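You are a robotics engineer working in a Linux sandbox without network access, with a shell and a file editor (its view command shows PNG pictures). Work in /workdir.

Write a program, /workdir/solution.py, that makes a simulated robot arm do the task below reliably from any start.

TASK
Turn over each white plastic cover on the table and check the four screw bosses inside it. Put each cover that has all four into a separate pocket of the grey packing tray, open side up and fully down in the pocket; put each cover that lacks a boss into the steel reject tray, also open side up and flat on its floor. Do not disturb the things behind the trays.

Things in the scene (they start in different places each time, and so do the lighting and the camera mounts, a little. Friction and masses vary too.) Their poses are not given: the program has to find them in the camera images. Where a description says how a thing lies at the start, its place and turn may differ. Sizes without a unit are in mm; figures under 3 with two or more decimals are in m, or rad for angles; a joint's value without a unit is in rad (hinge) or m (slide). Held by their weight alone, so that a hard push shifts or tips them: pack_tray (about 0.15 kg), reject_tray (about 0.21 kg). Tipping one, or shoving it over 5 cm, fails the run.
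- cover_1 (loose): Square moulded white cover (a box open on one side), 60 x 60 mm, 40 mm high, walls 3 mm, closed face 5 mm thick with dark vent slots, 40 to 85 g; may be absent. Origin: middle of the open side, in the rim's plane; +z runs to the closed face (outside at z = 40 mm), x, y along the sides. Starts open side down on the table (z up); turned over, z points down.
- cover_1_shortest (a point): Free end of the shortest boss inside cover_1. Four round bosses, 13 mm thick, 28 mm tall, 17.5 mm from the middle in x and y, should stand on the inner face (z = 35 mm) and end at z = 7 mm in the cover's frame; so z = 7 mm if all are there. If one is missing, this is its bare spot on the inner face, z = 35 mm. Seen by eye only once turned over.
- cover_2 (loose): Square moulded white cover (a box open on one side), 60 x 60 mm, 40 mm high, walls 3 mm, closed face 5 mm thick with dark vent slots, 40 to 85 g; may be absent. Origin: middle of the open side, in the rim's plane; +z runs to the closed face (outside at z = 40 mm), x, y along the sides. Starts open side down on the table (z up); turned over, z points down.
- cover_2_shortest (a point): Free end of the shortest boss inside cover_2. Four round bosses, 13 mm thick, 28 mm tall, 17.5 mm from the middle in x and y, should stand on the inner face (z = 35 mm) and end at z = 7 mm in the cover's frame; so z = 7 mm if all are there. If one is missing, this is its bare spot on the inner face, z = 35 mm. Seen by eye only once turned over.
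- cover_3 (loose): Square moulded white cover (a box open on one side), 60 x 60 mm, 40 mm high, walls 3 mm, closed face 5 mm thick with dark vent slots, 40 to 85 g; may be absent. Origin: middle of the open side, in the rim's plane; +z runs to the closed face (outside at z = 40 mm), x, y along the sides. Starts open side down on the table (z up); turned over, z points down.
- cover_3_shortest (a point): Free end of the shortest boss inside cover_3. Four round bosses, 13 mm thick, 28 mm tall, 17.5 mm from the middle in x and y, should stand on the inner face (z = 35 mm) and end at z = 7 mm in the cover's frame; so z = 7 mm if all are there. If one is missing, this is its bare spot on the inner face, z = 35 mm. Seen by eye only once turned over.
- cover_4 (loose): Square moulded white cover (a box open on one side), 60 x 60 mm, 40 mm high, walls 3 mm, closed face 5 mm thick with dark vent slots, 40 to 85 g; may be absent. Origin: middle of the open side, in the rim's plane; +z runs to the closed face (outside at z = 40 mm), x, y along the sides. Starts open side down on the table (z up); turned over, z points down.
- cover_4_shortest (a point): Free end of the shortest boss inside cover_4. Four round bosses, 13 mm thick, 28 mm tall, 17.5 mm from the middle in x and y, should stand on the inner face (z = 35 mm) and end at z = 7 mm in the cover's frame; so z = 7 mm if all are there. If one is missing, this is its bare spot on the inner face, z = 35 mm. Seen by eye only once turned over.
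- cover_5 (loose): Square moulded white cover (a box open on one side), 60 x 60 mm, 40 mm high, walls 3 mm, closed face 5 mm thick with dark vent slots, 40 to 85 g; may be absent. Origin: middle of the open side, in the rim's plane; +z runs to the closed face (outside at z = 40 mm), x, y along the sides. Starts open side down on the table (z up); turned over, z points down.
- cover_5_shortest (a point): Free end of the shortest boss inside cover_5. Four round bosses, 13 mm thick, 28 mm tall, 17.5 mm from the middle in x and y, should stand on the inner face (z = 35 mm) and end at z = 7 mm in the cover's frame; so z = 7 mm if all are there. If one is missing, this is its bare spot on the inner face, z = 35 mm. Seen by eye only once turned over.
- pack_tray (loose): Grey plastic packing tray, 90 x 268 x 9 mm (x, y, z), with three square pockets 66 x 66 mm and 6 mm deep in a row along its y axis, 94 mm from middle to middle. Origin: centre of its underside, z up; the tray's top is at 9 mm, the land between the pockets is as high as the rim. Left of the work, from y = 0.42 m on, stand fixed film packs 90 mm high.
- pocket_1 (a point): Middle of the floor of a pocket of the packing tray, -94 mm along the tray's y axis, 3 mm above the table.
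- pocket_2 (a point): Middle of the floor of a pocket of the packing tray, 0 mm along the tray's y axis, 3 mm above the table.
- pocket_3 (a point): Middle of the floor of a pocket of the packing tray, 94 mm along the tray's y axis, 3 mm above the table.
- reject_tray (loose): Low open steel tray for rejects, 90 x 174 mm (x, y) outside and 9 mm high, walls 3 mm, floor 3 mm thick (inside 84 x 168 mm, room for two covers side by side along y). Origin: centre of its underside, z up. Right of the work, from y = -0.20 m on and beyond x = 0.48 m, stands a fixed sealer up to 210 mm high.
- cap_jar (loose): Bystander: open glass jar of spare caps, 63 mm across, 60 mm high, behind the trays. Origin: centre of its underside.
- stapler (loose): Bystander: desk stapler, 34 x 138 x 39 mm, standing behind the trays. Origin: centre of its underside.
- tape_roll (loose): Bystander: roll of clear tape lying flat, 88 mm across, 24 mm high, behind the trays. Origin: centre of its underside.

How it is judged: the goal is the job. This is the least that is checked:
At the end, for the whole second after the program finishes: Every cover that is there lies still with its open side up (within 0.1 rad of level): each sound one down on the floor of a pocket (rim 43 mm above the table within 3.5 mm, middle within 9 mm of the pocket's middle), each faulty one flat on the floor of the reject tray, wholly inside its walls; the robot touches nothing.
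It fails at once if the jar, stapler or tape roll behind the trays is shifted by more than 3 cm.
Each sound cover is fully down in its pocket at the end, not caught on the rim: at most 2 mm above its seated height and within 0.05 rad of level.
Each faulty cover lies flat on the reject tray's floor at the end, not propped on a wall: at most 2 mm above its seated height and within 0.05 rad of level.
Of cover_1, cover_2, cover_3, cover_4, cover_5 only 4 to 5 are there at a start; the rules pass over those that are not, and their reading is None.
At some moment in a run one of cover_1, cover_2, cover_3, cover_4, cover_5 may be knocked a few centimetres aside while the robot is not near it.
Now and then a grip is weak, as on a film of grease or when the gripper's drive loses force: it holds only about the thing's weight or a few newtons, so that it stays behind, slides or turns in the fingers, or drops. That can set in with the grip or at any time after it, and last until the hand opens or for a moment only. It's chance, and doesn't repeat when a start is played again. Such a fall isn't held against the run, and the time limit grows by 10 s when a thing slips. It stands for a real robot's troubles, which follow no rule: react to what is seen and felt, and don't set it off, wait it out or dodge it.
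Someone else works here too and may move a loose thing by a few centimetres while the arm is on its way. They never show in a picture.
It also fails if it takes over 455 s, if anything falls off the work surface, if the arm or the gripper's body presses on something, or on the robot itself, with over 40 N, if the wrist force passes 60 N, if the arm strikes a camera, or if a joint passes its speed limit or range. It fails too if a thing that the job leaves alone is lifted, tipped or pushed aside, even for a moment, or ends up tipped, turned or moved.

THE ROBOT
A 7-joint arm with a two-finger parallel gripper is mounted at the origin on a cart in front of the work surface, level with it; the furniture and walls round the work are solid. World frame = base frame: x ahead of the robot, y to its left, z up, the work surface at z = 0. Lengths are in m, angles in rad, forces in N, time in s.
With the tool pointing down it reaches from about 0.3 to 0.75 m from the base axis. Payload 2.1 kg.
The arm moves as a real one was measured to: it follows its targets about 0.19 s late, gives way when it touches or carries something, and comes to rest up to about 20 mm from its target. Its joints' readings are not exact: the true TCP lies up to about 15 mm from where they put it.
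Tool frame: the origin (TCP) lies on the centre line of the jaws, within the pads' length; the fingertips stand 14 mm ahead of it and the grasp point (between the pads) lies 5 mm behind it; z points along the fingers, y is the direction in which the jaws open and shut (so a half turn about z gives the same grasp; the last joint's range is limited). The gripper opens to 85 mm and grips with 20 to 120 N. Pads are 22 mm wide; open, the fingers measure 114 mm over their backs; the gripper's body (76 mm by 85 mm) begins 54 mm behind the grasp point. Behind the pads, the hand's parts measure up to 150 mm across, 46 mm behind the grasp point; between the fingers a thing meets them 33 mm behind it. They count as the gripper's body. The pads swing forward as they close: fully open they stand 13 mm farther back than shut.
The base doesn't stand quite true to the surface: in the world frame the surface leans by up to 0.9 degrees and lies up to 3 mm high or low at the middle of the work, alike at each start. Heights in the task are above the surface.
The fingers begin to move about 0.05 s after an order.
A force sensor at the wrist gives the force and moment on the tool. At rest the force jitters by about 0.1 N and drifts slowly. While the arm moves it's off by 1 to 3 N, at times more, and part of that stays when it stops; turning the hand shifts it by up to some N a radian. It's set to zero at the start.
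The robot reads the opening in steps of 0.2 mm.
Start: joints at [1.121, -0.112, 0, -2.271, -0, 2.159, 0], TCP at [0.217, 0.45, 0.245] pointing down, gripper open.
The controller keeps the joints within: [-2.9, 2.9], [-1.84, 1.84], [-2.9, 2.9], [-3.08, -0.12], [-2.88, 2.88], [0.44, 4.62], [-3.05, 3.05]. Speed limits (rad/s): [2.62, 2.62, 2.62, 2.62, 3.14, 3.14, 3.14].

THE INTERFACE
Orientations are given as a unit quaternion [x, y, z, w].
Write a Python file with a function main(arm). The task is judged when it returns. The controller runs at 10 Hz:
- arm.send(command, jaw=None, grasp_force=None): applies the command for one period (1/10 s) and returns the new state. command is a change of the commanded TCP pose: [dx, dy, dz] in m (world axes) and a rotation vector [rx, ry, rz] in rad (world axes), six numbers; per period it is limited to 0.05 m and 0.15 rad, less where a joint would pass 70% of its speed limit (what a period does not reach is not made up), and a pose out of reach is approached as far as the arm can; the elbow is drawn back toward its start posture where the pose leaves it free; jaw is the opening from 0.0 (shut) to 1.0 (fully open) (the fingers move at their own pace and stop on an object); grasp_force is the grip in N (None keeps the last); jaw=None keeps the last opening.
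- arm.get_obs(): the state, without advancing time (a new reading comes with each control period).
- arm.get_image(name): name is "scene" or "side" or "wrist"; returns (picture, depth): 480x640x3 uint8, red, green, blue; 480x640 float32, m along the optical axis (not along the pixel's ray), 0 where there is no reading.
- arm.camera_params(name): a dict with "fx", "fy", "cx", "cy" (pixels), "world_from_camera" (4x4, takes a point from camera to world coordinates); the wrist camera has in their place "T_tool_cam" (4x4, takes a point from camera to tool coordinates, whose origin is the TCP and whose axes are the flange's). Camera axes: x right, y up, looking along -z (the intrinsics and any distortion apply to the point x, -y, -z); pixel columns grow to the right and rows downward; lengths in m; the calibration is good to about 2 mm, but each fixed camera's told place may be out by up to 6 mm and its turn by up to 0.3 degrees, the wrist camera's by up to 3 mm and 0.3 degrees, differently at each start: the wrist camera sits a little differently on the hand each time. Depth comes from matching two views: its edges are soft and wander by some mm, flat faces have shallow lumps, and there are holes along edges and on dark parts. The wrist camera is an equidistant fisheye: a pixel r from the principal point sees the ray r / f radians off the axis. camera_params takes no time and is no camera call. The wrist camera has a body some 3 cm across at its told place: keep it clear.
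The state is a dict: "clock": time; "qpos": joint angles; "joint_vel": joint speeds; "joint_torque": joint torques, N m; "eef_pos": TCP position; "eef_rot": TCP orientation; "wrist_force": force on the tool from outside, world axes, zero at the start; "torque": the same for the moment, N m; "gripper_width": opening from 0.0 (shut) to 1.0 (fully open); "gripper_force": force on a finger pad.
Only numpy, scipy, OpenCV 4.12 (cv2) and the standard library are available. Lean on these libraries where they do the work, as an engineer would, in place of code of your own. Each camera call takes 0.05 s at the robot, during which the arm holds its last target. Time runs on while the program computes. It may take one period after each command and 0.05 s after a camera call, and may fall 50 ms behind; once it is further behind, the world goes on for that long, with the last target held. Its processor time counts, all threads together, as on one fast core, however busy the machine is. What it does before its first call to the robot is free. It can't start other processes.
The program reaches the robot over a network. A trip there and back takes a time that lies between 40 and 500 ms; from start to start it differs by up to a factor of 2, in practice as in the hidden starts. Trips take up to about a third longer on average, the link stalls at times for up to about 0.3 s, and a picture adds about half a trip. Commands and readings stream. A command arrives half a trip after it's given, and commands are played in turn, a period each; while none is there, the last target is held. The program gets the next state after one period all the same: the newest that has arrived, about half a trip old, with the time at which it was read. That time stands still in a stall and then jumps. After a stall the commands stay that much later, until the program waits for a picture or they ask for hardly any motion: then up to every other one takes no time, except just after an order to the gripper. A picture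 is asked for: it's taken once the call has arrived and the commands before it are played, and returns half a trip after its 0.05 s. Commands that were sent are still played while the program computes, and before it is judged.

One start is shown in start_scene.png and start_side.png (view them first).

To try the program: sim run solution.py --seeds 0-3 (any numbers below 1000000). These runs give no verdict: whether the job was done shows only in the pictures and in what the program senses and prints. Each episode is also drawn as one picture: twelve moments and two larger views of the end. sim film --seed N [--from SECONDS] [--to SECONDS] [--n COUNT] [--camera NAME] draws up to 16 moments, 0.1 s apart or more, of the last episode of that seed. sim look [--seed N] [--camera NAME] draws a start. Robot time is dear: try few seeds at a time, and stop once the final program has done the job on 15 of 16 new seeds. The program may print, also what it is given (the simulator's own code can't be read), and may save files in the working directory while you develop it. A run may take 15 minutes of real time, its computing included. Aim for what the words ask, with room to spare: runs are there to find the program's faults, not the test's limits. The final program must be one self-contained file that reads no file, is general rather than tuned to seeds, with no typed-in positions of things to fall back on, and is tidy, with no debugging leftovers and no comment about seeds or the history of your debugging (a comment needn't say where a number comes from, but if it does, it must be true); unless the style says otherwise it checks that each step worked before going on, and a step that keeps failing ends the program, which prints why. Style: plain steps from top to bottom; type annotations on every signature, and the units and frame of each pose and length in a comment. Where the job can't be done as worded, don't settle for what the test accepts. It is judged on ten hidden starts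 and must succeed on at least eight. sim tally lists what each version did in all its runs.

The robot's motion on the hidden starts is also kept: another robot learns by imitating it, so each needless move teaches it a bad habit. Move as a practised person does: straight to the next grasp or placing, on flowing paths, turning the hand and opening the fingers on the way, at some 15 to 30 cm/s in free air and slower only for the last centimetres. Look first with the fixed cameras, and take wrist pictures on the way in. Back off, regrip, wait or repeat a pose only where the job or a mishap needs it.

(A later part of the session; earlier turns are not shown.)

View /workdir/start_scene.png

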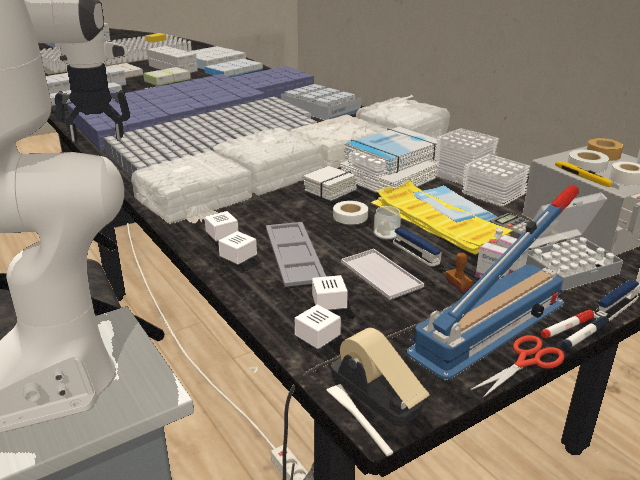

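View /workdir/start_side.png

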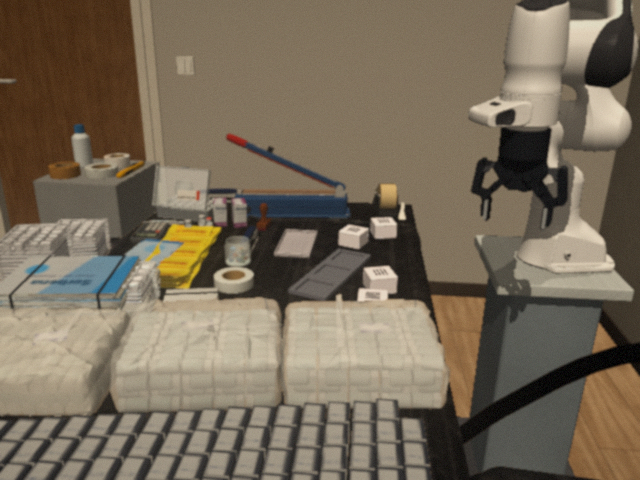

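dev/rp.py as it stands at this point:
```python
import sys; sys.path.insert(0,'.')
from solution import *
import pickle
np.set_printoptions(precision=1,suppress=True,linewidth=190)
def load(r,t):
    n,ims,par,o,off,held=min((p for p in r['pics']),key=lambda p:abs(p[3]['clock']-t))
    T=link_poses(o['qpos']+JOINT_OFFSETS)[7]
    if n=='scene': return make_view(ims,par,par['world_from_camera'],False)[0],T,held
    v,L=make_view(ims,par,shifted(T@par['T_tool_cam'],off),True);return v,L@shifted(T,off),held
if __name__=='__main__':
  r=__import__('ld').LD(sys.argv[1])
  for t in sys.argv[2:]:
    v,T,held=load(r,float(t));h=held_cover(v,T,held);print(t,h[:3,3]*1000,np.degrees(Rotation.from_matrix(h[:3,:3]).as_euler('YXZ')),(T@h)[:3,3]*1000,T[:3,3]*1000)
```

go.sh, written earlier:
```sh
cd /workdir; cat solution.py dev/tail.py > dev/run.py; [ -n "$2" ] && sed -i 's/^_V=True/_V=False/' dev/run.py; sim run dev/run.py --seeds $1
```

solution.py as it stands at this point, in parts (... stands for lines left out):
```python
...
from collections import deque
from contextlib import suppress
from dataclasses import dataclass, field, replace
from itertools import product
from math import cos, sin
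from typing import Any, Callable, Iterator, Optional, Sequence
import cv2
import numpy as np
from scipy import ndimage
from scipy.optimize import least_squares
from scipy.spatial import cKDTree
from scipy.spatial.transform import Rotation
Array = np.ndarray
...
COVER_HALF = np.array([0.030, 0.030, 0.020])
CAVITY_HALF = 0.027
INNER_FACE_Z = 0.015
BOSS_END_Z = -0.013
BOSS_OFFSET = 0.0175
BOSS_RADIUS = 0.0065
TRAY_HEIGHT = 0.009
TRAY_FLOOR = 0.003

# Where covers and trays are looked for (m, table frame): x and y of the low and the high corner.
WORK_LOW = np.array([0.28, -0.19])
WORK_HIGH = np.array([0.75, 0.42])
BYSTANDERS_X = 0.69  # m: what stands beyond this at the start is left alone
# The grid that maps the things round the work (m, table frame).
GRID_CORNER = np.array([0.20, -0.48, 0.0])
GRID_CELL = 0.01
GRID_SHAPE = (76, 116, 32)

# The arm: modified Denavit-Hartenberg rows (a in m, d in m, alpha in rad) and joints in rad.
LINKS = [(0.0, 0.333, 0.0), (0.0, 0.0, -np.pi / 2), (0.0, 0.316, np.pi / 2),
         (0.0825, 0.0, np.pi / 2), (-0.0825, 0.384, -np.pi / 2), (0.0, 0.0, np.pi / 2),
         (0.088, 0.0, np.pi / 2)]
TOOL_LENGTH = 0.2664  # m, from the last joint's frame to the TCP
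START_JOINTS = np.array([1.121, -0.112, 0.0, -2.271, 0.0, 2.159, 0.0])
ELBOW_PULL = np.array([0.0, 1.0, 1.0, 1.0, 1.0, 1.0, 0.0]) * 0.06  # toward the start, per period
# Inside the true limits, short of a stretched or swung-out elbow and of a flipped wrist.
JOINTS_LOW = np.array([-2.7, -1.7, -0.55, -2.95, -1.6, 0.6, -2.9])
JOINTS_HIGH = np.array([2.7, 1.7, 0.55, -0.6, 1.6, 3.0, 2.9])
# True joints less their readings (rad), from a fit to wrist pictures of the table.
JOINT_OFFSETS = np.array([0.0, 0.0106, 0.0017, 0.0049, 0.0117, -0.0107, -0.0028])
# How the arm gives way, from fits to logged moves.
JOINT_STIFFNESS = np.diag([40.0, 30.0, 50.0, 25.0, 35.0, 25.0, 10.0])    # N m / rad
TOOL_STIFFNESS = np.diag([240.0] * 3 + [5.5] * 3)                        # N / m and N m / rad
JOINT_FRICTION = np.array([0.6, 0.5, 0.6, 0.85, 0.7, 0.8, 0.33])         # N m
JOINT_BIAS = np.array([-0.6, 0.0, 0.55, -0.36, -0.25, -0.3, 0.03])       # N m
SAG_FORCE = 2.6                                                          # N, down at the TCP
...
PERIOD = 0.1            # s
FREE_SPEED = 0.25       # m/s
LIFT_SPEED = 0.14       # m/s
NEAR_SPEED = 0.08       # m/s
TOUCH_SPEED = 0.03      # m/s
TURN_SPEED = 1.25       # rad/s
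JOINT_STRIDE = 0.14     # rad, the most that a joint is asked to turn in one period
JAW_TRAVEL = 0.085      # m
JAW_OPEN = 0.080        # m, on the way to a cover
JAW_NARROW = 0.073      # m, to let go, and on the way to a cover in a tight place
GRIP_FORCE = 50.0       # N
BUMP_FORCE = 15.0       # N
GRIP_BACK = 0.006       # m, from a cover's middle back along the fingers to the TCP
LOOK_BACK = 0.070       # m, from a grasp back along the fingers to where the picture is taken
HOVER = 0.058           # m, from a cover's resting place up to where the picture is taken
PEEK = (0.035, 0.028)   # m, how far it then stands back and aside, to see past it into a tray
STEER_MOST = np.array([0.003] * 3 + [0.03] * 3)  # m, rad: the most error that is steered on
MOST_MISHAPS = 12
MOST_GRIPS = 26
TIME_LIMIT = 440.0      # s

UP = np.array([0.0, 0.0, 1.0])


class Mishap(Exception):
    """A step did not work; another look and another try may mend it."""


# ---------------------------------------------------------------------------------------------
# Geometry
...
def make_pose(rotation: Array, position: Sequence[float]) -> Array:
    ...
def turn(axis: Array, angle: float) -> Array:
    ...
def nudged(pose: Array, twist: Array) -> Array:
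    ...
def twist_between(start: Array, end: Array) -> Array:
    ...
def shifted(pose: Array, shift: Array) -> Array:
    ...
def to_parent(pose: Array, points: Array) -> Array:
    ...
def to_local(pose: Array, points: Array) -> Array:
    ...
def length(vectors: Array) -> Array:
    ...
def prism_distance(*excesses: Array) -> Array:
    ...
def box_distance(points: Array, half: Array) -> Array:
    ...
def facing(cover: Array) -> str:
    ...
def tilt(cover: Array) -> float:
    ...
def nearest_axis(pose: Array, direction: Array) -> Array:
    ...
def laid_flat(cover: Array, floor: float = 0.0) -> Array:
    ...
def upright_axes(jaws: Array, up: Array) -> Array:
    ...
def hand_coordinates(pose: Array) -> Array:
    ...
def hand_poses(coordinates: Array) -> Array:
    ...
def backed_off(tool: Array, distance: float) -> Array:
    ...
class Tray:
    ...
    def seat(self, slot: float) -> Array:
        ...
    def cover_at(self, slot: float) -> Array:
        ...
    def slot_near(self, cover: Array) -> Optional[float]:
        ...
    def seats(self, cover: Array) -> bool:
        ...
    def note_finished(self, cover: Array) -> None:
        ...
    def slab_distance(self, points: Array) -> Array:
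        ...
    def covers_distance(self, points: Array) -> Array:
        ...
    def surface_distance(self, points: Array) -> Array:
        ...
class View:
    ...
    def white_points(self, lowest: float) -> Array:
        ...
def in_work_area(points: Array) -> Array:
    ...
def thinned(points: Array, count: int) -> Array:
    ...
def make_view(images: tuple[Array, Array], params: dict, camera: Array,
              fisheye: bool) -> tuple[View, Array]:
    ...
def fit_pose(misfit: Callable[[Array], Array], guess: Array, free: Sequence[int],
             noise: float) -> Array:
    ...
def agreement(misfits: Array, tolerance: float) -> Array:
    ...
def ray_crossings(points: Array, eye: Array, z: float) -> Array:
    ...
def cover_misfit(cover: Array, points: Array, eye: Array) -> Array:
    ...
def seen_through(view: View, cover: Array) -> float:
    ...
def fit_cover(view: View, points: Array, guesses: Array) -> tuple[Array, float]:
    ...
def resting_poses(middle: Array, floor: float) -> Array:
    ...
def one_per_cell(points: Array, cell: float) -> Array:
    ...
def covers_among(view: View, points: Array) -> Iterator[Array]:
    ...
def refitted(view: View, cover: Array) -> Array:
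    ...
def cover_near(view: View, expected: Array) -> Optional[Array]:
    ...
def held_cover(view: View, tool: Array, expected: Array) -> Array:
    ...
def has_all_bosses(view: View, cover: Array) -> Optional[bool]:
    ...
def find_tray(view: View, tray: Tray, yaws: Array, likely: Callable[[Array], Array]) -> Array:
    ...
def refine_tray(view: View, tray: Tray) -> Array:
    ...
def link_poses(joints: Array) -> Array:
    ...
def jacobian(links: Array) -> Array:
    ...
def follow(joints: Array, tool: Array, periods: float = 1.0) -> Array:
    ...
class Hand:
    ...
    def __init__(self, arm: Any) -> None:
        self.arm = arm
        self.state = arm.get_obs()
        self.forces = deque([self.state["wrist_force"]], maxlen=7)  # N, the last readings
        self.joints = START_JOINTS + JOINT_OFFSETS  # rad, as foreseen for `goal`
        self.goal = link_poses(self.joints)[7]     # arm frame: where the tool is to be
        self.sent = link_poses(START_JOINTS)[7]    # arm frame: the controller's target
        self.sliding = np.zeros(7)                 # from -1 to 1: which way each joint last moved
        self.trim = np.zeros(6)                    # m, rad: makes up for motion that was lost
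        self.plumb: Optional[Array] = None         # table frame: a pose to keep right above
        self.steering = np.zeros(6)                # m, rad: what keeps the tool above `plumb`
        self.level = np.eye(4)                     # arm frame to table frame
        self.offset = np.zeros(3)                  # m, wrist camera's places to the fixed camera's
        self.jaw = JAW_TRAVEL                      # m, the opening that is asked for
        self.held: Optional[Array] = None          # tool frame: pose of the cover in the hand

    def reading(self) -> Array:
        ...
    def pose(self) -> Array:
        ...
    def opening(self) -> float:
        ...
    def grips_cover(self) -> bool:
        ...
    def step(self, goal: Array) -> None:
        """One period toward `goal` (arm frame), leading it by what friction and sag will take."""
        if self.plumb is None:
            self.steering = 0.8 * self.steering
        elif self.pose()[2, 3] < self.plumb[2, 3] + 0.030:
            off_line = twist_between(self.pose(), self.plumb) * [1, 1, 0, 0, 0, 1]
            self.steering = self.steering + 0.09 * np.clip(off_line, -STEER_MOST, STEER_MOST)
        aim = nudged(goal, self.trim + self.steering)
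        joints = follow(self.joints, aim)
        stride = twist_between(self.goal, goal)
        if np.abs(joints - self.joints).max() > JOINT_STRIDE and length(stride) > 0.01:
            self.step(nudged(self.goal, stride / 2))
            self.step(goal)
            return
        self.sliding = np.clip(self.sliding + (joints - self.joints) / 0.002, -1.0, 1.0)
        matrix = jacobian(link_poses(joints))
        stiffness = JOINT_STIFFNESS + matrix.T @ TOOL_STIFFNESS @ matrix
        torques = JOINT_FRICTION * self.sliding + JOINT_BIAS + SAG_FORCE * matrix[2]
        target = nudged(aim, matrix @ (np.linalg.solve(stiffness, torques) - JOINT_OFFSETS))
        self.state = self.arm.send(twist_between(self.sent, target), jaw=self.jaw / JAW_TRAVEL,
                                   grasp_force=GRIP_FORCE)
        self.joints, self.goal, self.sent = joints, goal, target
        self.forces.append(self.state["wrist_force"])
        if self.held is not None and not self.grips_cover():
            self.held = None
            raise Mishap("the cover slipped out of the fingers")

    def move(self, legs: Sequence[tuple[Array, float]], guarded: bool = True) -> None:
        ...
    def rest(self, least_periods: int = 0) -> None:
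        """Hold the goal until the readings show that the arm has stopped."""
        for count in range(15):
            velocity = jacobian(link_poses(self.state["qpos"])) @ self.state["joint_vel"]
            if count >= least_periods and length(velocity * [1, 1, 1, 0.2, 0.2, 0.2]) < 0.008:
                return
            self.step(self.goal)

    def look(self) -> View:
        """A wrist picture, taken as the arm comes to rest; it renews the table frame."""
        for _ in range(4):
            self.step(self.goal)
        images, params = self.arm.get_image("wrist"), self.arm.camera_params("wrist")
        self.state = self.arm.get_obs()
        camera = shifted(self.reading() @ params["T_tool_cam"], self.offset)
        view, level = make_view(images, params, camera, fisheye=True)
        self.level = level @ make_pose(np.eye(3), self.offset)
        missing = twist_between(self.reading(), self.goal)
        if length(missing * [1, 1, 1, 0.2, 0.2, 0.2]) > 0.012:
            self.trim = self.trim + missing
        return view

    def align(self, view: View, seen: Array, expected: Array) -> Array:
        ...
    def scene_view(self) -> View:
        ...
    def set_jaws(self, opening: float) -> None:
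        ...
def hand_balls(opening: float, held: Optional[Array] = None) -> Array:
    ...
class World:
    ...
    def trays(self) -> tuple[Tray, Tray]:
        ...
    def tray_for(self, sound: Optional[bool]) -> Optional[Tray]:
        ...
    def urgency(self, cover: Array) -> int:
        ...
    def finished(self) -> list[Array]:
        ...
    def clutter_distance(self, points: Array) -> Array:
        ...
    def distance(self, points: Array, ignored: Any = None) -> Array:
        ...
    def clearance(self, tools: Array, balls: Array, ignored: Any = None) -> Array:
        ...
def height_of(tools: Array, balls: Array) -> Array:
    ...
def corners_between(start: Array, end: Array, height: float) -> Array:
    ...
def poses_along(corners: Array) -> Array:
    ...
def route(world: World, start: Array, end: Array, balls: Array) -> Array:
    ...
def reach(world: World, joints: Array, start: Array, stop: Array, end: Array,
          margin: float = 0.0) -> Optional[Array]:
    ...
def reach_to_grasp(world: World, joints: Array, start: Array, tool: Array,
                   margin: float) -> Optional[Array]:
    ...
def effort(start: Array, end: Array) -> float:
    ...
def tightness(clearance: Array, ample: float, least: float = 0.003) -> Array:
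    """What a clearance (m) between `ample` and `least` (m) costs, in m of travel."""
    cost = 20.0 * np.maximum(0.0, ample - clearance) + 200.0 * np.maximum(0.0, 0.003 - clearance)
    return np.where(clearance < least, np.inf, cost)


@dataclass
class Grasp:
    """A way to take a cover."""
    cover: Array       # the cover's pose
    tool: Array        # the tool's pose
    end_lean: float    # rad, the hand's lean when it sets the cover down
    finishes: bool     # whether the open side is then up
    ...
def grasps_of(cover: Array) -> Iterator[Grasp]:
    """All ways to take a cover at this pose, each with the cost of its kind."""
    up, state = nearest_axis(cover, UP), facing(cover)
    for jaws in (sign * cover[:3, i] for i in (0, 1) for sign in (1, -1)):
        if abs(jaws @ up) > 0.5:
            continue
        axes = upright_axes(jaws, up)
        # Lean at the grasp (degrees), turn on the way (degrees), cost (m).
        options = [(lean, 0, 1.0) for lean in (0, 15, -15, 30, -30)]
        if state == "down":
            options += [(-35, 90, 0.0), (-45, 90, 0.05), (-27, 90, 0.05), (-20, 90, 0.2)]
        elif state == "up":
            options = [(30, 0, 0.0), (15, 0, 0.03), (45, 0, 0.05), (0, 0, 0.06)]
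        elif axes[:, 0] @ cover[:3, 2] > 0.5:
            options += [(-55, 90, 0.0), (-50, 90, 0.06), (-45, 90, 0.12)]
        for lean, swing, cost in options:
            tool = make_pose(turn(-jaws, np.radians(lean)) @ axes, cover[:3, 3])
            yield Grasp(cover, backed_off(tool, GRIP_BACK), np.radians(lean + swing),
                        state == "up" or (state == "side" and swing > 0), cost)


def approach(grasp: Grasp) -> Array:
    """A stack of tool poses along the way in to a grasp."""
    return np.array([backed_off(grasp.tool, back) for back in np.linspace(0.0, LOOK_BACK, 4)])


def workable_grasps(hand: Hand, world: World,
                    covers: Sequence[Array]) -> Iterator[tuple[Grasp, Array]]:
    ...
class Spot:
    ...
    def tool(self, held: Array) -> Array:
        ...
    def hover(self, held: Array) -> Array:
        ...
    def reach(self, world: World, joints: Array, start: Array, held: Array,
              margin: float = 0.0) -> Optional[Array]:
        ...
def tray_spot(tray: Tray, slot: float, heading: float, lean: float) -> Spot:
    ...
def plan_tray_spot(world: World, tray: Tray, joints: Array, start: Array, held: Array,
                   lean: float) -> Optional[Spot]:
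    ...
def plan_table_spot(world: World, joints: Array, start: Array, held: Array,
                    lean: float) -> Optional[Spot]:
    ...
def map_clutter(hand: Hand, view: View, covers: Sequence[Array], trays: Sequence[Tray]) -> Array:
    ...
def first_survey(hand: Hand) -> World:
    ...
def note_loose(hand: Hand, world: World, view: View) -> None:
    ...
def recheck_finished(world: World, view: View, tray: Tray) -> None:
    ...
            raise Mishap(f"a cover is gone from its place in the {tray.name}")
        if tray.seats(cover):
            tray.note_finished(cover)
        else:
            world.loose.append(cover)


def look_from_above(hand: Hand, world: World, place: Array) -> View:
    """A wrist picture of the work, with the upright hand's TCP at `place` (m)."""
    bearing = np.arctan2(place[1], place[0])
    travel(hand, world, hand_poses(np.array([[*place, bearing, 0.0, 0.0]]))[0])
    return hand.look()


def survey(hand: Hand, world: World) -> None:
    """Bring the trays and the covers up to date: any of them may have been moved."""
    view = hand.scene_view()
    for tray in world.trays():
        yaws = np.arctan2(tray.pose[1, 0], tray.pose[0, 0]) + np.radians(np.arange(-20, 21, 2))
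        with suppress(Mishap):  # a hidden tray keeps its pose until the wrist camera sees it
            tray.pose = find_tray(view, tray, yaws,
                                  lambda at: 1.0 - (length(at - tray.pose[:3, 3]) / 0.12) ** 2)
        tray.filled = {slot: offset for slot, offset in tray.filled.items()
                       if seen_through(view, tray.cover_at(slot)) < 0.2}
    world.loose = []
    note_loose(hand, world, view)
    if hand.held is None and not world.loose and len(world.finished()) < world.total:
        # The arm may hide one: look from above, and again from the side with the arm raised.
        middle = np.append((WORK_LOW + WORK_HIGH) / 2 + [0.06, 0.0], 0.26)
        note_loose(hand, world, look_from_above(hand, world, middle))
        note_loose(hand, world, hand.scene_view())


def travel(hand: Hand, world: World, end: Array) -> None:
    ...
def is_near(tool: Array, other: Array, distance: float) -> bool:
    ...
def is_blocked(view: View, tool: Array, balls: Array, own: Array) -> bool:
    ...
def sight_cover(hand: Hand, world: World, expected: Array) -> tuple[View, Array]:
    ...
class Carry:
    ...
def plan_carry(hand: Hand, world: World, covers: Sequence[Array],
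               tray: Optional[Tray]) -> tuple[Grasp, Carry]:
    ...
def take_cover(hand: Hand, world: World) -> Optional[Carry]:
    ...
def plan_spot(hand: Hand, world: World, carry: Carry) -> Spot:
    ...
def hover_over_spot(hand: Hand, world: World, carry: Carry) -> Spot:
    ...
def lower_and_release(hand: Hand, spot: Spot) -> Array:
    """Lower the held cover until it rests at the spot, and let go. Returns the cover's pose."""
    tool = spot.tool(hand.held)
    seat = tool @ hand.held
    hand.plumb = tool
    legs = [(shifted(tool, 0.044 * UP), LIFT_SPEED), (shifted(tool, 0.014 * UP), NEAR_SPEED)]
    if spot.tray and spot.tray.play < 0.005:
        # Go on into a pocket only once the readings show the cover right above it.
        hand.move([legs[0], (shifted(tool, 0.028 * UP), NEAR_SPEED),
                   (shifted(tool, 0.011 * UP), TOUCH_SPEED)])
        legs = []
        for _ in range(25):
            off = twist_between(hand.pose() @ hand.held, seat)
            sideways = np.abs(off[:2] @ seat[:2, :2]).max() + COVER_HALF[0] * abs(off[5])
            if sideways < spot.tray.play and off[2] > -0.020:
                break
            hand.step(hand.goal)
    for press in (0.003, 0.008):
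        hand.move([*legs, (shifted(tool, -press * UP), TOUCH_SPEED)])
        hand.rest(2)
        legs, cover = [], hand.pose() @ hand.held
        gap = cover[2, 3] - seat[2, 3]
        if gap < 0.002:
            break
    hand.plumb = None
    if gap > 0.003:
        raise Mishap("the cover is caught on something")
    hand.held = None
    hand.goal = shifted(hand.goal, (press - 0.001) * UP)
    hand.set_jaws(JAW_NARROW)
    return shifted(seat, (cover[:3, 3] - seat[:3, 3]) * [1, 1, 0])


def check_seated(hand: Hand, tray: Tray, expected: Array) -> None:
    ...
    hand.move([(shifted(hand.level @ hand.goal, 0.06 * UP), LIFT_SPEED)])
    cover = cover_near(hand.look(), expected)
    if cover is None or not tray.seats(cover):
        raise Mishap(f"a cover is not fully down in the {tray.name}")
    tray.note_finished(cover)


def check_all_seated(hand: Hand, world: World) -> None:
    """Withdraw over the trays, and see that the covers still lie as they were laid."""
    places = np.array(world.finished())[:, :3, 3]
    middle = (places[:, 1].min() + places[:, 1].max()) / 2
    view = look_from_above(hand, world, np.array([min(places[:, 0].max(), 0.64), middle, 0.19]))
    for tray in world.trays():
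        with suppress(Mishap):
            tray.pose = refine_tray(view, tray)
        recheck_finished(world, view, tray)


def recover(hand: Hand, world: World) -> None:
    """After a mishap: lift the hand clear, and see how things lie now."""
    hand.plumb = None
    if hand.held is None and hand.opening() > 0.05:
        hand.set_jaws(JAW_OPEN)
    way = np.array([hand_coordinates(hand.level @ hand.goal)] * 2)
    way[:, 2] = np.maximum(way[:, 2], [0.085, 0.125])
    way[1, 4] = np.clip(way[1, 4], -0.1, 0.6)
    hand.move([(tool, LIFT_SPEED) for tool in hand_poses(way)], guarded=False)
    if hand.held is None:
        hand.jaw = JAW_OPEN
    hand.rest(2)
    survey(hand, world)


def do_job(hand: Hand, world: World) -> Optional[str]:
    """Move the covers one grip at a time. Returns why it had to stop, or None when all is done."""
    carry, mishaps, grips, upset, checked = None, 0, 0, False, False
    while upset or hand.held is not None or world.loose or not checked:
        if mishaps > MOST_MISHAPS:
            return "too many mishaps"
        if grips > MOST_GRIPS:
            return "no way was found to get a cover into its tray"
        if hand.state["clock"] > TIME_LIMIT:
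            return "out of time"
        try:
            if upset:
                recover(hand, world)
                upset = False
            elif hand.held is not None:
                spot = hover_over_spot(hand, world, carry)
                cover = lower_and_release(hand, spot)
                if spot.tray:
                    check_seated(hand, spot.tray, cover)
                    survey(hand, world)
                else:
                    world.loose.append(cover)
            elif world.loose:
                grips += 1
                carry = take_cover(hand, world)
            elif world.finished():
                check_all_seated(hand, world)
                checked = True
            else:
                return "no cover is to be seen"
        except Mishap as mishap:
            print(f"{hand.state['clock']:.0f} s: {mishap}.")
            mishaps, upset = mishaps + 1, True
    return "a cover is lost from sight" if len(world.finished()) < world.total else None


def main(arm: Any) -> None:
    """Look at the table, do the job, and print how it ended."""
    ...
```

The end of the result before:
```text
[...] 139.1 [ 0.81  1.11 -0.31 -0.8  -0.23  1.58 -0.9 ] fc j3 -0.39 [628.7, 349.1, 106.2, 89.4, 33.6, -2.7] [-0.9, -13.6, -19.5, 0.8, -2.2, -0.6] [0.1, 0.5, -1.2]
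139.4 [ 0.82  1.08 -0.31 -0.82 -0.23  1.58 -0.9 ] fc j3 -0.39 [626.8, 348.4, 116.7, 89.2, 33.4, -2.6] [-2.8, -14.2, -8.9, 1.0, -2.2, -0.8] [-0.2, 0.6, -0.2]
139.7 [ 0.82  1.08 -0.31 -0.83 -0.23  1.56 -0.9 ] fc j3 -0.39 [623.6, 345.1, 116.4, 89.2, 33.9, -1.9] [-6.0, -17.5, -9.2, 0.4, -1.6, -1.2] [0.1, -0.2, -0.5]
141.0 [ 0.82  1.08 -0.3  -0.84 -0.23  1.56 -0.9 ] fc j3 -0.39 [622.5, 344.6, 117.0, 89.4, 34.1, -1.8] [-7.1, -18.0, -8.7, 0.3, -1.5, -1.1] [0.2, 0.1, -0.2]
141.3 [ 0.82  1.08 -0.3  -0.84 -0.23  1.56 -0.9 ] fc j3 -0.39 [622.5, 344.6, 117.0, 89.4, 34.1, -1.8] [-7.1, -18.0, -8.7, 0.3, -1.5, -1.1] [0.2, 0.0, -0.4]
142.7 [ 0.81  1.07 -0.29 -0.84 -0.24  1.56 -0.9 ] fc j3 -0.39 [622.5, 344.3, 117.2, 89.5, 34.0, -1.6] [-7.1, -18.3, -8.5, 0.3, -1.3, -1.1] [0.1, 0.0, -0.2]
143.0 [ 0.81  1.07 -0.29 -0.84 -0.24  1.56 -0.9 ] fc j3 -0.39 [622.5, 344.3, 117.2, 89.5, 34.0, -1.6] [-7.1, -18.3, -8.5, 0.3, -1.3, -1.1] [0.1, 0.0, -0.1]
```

```bash
cd /workdir && cat > dev/t12.py <<'E'
import sys; sys.path.insert(0,'.'); sys.path.insert(0,'dev')
from rp import *; import ld, solution as S
np.set_printoptions(precision=2)
r=ld.LD('dev/r_23150598')
class H:
    held=None
    def __init__(s): s.t=0
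    def scene_view(s): return load(r,s.t)[0]
    def pose(s): return load(r,s.t)[1]
h=H(); w=first_survey(h); w.total=0; print(w.pack.pose[:2,3],w.pack.seat(.094)[:2,3],w.near_edge)
w.pack.filled={-0.094:np.zeros(3),0.0:np.zeros(3)}; w.reject.filled={.044:np.zeros(3)};h.t=140.3
v,T,held=load(r,130.8); held=held_cover(v,T,held);h.held=held; survey(h,w)
def fc(t):
    j=START_JOINTS+JOINT_OFFSETS
    for o,g,_,_ in r['steps']:
        j=follow(j,g)
        if o['clock']>t: return j,link_poses(o['qpos']+JOINT_OFFSETS)[7]
def trace(world,joints,start,stop,end):
    js=[joints]
    for tool, periods in [*product(poses_along(corners_between(start, stop, 0.085)), [1.5]),(stop, 8.0), (stop, 8.0), (end, 8.0), (end, 8.0)]:
        js.append(follow(js[-1], tool, periods))
    js=np.array(js); return 'lo',js.min(0),'hi',js.max(0),'step %.2f'%np.abs(np.diff(js,axis=0)).max(),'wr %.3f'%world.distance(link_poses(js[-1])[[4,6],:3,3]).min()
for t in (126.5,140.3):
  j,T=fc(t);print(t,j)
  for hd in (0,90,180,-90):
    sp=tray_spot(w.pack,.094,np.radians(hd),np.radians(35));tool=sp.tool(held)
    print(hd,'clr %.1f'%(1000*w.clearance(np.array([tool,shifted(tool,.03*UP),sp.hover(held)]),hand_balls(JAW_NARROW,held),w.pack).min()),*trace(w,j,T,sp.hover(held),tool))
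R=S.reach;n=[0]
def rr(world,joints,start,stop,end,margin=0.):
    o=R(world,joints,start,stop,end,margin);n[0]+=1
    if n[0]<8: print('  ',o is not None,hand_coordinates(end),*trace(world,joints,start,stop,end))
    return o
S.reach=rr
print(plan_table_spot(w,j,T,held,.3),n)
E
python3 dev/t12.py
```

```text
[0.62 0.25] [0.62 0.34] 0.30775450340942095
126.5 [-0.14  0.67  0.24 -1.92  0.61  1.86 -2.59]
0 clr 13.5 lo [-0.16  0.32 -0.16 -2.18 -0.02  1.05 -2.59] hi [0.62 1.58 0.26 0.05 0.61 2.47 0.46] step 0.74 wr 0.210
90 clr 11.0 lo [-0.16  0.38 -0.24 -2.1  -0.3   1.55 -2.59] hi [ 0.85  1.21  0.26 -0.81  0.62  2.45 -0.84] step 0.47 wr 0.147
180 clr 12.4 lo [-0.16  0.39 -0.57 -2.16 -1.12  1.8  -2.59] hi [ 0.99  0.75  0.26 -1.92  0.61  3.17 -1.53] step 0.39 wr 0.184
-90 clr 16.0 lo [-0.16  0.29 -0.23 -2.24 -0.01  1.8  -2.59] hi [ 0.62  0.77  0.32 -1.65  0.83  2.54  1.3 ] step 0.33 wr 0.234
140.3 [ 0.82  1.24 -0.39 -0.54 -0.11  1.4  -0.98]
0 clr 13.5 lo [-2.58  0.61 -5.32 -1.71 -0.15 -0.17 -5.26] hi [0.87 9.61 0.19 9.38 3.93 7.92 1.43] step 7.34 wr -0.028
90 clr 11.0 lo [ 0.79  1.07 -0.39 -0.88 -0.26  1.4  -0.98] hi [ 0.89  1.24 -0.24 -0.54 -0.11  1.64 -0.86] step 0.35 wr 0.147
180 clr 12.4 lo [ 0.47  0.45 -0.7  -2.2  -0.92  1.4  -2.34] hi [ 1.14  1.24  0.04 -0.54  0.01  3.21 -0.93] step 0.42 wr 0.184
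-90 clr 16.0 lo [ 0.1   0.68 -0.39 -1.73 -0.15  1.4  -0.98] hi [ 0.87  1.24  0.31 -0.54  0.84  2.53  1.33] step 0.35 wr 0.234
   True [ 0.5   0.29  0.03  1.68  0.61 -0.  ] lo [ 0.82  0.62 -0.39 -1.75 -0.38  1.4  -0.98] hi [ 1.01  1.24 -0.24 -0.54 -0.11  2.04 -0.72] step 0.35 wr 0.154
   True [0.5  0.29 0.03 1.68 0.52 0.  ] lo [ 0.87  0.61 -0.24 -1.79 -0.39  1.95 -0.77] hi [ 0.93  0.72 -0.19 -1.71 -0.33  2.12 -0.72] step 0.15 wr 0.166
Spot(middle=array([0.5 , 0.29]), heading=np.float64(1.6755160819145565), lean=0.3, tray=None, slot=0.0) [2]
```

```bash
cd /workdir && cp solution.py dev/sol_v10.py && cat > dev/e13.py <<'E'
exec(open('dev/ed.py').read())
rep("0.55, -0.6, 1.6, 3.0, 2.9]","0.55, -1.1, 1.6, 3.0, 2.9]")
rep('''        self.trim = np.zeros(6)                    # m, rad: makes up for motion that was lost
''','')
rep("nudged(goal, self.trim + self.steering)","nudged(goal, self.steering)")
rep('''        missing = twist_between(self.reading(), self.goal)
        if length(missing * [1, 1, 1, 0.2, 0.2, 0.2]) > 0.012:
            self.trim = self.trim + missing
        return view
''','''        self.make_up_lost_motion()
        return view

    def make_up_lost_motion(self) -> None:
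        """If the arm rests far from where it was foreseen, have the next step ask for the rest."""
        missing = twist_between(self.reading(), self.goal)
        joints = self.state["qpos"] + JOINT_OFFSETS
        if length(missing * AS_TRAVEL) > 0.012 or np.abs(joints - self.joints).max() > 0.3:
            self.sent, self.joints = nudged(self.sent, -missing), follow(joints, self.goal)
''')
rep("velocity * [1, 1, 1, 0.2, 0.2, 0.2]","velocity * AS_TRAVEL")
rep('''UP = np.array([0.0, 0.0, 1.0])
''','''UP = np.array([0.0, 0.0, 1.0])
AS_TRAVEL = np.array([1.0, 1.0, 1.0, 0.2, 0.2, 0.2])  # m of travel for each m and rad of a twist
''')
between("def look_from_above","def survey",'''def go_upright(hand: Hand, world: World, place: Array) -> None:
    """Bring the TCP to `place` (m), with the hand upright and in line with the arm."""
    bearing = np.arctan2(place[1], place[0])
    travel(hand, world, hand_poses(np.array([[*place, bearing, 0.0, 0.0]]))[0])


''')
rep('''        middle = np.append((WORK_LOW + WORK_HIGH) / 2 + [0.06, 0.0], 0.26)
        note_loose(hand, world, look_from_above(hand, world, middle))
''','''        go_upright(hand, world, OVERLOOK)
        note_loose(hand, world, hand.look())
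''')
rep('''BYSTANDERS_X =''','''OVERLOOK = np.array([0.575, 0.115, 0.26])  # m: from here the wrist camera sees all of that area
BYSTANDERS_X =''')
rep('''    view = look_from_above(hand, world, np.array([min(places[:, 0].max(), 0.64), middle, 0.19]))
''','''    go_upright(hand, world, np.array([min(places[:, 0].max(), 0.64), middle, 0.19]))
    view = hand.look()
''')
rep('''def recover(hand: Hand, world: World) -> None:
    """After a mishap: lift the hand clear, and see how things lie now."""''','''def recover(hand: Hand, world: World, stuck: bool) -> None:
    """After a mishap: lift the hand clear, and see how things lie now.

    If the arm is `stuck` with one mishap after another, it starts afresh from an easy posture.
    """''')
rep('''    hand.rest(2)
    survey(hand, world)
''','''    hand.rest(2)
    hand.make_up_lost_motion()
    if stuck:
        go_upright(hand, world, OVERLOOK)
        hand.rest(2)
    survey(hand, world)
''')
between("def do_job","def main",'''def do_job(hand: Hand, world: World) -> Optional[str]:
    """Move the covers one grip at a time. Returns why it had to stop, or None when all is done."""
    carry, mishaps, in_a_row, grips, upset, checked = None, 0, 0, 0, False, False
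    while upset or hand.held is not None or world.loose or not checked:
        if mishaps > MOST_MISHAPS:
            return "too many mishaps"
        if grips > MOST_GRIPS:
            return "no way was found to get a cover into its tray"
        if hand.state["clock"] > TIME_LIMIT:
            return "out of time"
        try:
            if upset:
                recover(hand, world, stuck=in_a_row > 1)
                upset = False
                continue
            if hand.held is not None:
                put_cover_down(hand, world, carry)
            elif world.loose:
                grips += 1
                carry = take_cover(hand, world)
            elif world.finished():
                check_all_seated(hand, world)
                checked = True
            else:
                return "no cover is to be seen"
            in_a_row = 0
        except Mishap as mishap:
            print(f"{hand.state['clock']:.0f} s: {mishap}.")
            mishaps, in_a_row, upset = mishaps + 1, in_a_row + 1, True
    return "a cover is lost from sight" if len(world.finished()) < world.total else None


''')
rep('''def check_all_seated''','''def put_cover_down(hand: Hand, world: World, carry: Carry) -> None:
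    """Take the held cover to its spot and leave it there: finished, or loose on the table."""
    spot = hover_over_spot(hand, world, carry)
    cover = lower_and_release(hand, spot)
    if spot.tray:
        check_seated(hand, spot.tray, cover)
        survey(hand, world)
    else:
        world.loose.append(cover)


def check_all_seated''')
save()
E
python3 dev/e13.py; cat > dev/t13.py <<'E'
exec(open('dev/t12.py').read().split('def trace')[0])
rng=np.random.default_rng(0)
j0,T0=fc(126.5)
# a start with the other heading
T1=hand_poses(np.array([[.43,-.05,.035,np.radians(-100),np.radians(-55),0]]))[0]
j1=START_JOINTS
for T in poses_along(corners_between(link_poses(j1)[7],T1,.085)): j1=follow(j1,T,1.5)
for _ in range(3): j1=follow(j1,T1,8)
w.clutter[45:,:,:]=np.maximum(w.clutter[45:],.05); w.loose=[]
for lim in (-.6,-1.0,-1.1):
  S.JOINTS_HIGH[3]=lim; bad=[];n=0;hs=[]
  for x,y,yaw in product((.58,.62,.66),(.21,.25,.29),(-30,-15,0,15,30)):
    w.pack.pose=make_pose(turn(UP,np.radians(yaw)),[x,y,0])
    for slot in w.pack.slots:
      w.pack.filled={s:np.zeros(3) for s in w.pack.slots if s!=slot}
      ok=[plan_tray_spot(w,w.pack,j,T,held,np.radians(35)) for j,T in((j0,T0),(j1,T1))];n+=1
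      if None in ok: bad.append((x,y,yaw,slot,[o is not None for o in ok]))
  print(lim,n,len(bad),bad)
  bad=[];w.pack.filled={};w.pack.pose=make_pose(np.eye(3),[.62,.25,0])
  for x,y,yaw in product((.6,.64,.68),(-.06,-.015),(-30,-15,0,15,30)):
    w.reject.pose=make_pose(turn(UP,np.radians(yaw)),[x,y,0])
    for slot in w.reject.slots:
      w.reject.filled={-slot:np.zeros(3)}
      ok=[plan_tray_spot(w,w.reject,j,T,held,np.radians(35)) for j,T in((j0,T0),(j1,T1))]
      if None in ok: bad.append((x,y,yaw,slot,[o is not None for o in ok]))
  print('  rej',bad); w.reject.pose=make_pose(np.eye(3),[.64,-.06,0])
E
python3 dev/t13.py
```

```text
[0.62 0.25] [0.62 0.34] 0.30775450340942095
-0.6 135 1 [(0.58, 0.29, -30, 0.094, [False, False])]
  rej []
-1.0 135 1 [(0.58, 0.29, -30, 0.094, [False, False])]
  rej []
-1.1 135 1 [(0.58, 0.29, -30, 0.094, [False, False])]
  rej []
```

```bash
cd /workdir && python3 - <<'E'
exec(open('dev/ed.py').read())
between('''        # Lean at the grasp (degrees)''','def approach','''        # Lean at the grasp (degrees), turn on the way (degrees), cost (m), whether it is the last.
        options = [(lean, 0, 1.0, False) for lean in (0, 15, -15, 30, -30)]
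        if state == "down":
            options += [(-35, 90, 0.0, False), (-45, 90, 0.05, False), (-27, 90, 0.05, False),
                        (-20, 90, 0.2, False)]
        elif state == "up":
            options = [(30, 0, 0.0, True), (15, 0, 0.03, True), (45, 0, 0.05, True),
                       (0, 0, 0.06, True)]
        elif axes[:, 0] @ cover[:3, 2] > 0.5:
            options += [(-55, 90, 0.0, True), (-50, 90, 0.06, True), (-45, 90, 0.12, True),
                        (-55, 90, 0.7, False)]
        for lean, swing, cost, finishes in options:
            tool = make_pose(turn(-jaws, np.radians(lean)) @ axes, cover[:3, 3])
            yield Grasp(cover, backed_off(tool, GRIP_BACK), np.radians(lean + swing), finishes, cost)


''')
rep('''            yield Grasp(cover, backed_off(tool, GRIP_BACK), np.radians(lean + swing), finishes, cost)''','''            tool = backed_off(tool, GRIP_BACK)
            yield Grasp(cover, tool, np.radians(lean + swing), finishes, cost)''')
rep("# whether the open side is then up","# whether the cover goes into its tray with this grip")
save()
E
awk 'length>100' solution.py; grep -n "trim\|look_from_above" solution.py dev/tail.py; rm dev/r_*; bash dev/go.sh 25 > dev/out3.txt; sed 's/array//g' dev/out3.txt | cut -c1-200 | awk 'NR<4 || /survey| s: |Done|Stopp|dev\/r_/ || NR>70'
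```

```text
seed 25: ran (159.96 s, 4.67 s of it while the program computed)
  peaks (forces smoothed over 0.04 s; joint_speed as a share of its limit): {'wrist_N': 7.49, 'joint_speed': 0.43}
  printed:
    [33.2] survey [('down', ([ 418., -110.,   20.])), ('down', ([486., -15.,  20.])), ('down', ([490., 112.,  20.])), ('down', ([389., 161.,  20.]))] {0.0: 0} {}
    [61.6] survey [('down', ([ 419., -111.,   20.])), ('down', ([486., -15.,  20.])), ('down', ([387., 160.,  20.]))] {0.0: 0} {0.044: 0}
    [93.5] survey [('down', ([ 419., -110.,   20.])), ('down', ([385., 161.,  20.]))] {0.0: 0, -0.094: 0} {0.044: 0}
    [117.0]   align [ 7.8 -7.4  0. ] off [-9.3 -6.2] tilt 0.0
    [117.0]   sound True
    [122.0]   jaws 69.4 0 err [ 0.9  1.1  0.5 -0.2 -0.  -0.3] st [ 0.6  0.4 -0.1]
    [124.1]  look [621. 344.  90. -89.  35.   0.] err [ 1.9  1.6  1.1  0.3 -0.1  0.2] v 0.001
    [124.1]   slot packing tray True tilt 0.01 [ 1.1 -1.1  0.1]
    [124.7] survey [('down', ([ 419., -111.,   20.]))] {0.0: 0, -0.094: 0, 0.094: 0} {0.044: 0}
    [128.4]  look [411. -66.  77. -81. -35.  -0.] err [-1.2  2.1 -2.5 -0.3  0.3  0.2] v 0.018
    [128.4]   align [-3.6 -0.3 -0.1] off [-5.8 -5.9] tilt 0.005
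    [131.2]   jaws 58.9 56 err [ 0.3  1.   1.2 -0.6  0.1  0.1] st [ 0.  0. -0.]
    [135.3]  look [489. -54.  92. -83.  54.   0.] err [ 0.3  1.7 -2.3 -0.1 -0.1  0.4] v 0.032
    [135.3]   held [ 1.4 -0.3  0.6 -0.1  0.3  0.1]
    [137.9]   jaws 72.8 0 err [ 0.4  0.4  0.3 -0.  -0.2  0.1] st [ 0.2 -0.2 -0.1]
    [142.1]  look [482.  11.  71. -85. -55.   1.] err [ 1.1 -1.3 -0.7 -0.1 -0.4 -0.2] v 0.063
    [142.1]   align [-0.6  2.5 -0.2] off [-5.2 -8.4] tilt 0.004
    [142.1]   sound False
    [144.8]   jaws 58.9 59 err [-0.8 -1.1  1.8 -0.  -0.3  0. ] st [ 0. -0. -0.]
    [148.4]  look [ 646. -125.   86.  -91.   35.    0.] err [-1.3 -2.  -1.3 -0.3 -0.2  0.2] v 0.001
    [148.4]   held [ 1.5  0.7  2.3  0.4 -0.1  0.3]
    [148.4]   align [4.5 6.9 0. ] off [ -9.7 -15.2] tilt 0.0
    [148.4]   sound False
    [151.4]   jaws 70.4 0 err [-1.4 -0.3  0.5 -0.4  0.   0.5] st [ 0.  -0.  -0.1]
    [153.5]  look [622. -88.  91. -91.  35.   0.] err [ 1.9 -0.5  1.3  0.  -0.1  0.1] v 0.001
    [153.5]   slot reject tray True tilt 0.007 [-1.6  0.6  0.1]
    [154.1] survey [] {0.0: 0, -0.094: 0, 0.094: 0} {0.044: 0, -0.044: 0}
    [157.7]  look [626. 128. 188.  11.  -0.   0.] err [ 2.9  0.8 -1.2  0.1 -0.3 -0.2] v 0.019
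    [157.7]   slot packing tray True tilt 0.001 [ 1.7 -1.2 -0.1]
    [157.7]   slot packing tray True tilt 0.006 [0.3 1.  0.1]
    [157.7]   slot packing tray True tilt 0.007 [ 0.7 -2.1 -0.1]
    [157.7]   slot reject tray True tilt 0.006 [ 0.4 -1.9  0. ]
    [157.7]   slot reject tray True tilt 0.014 [-2.  -0.5 -0.2]
    Done. Of 5 covers, 3 are packed and 2 rejected.
    /workdir/dev/r_23484633
seed 25 drawn, picture: /workdir/pics/film_41_25.png
1 run
```

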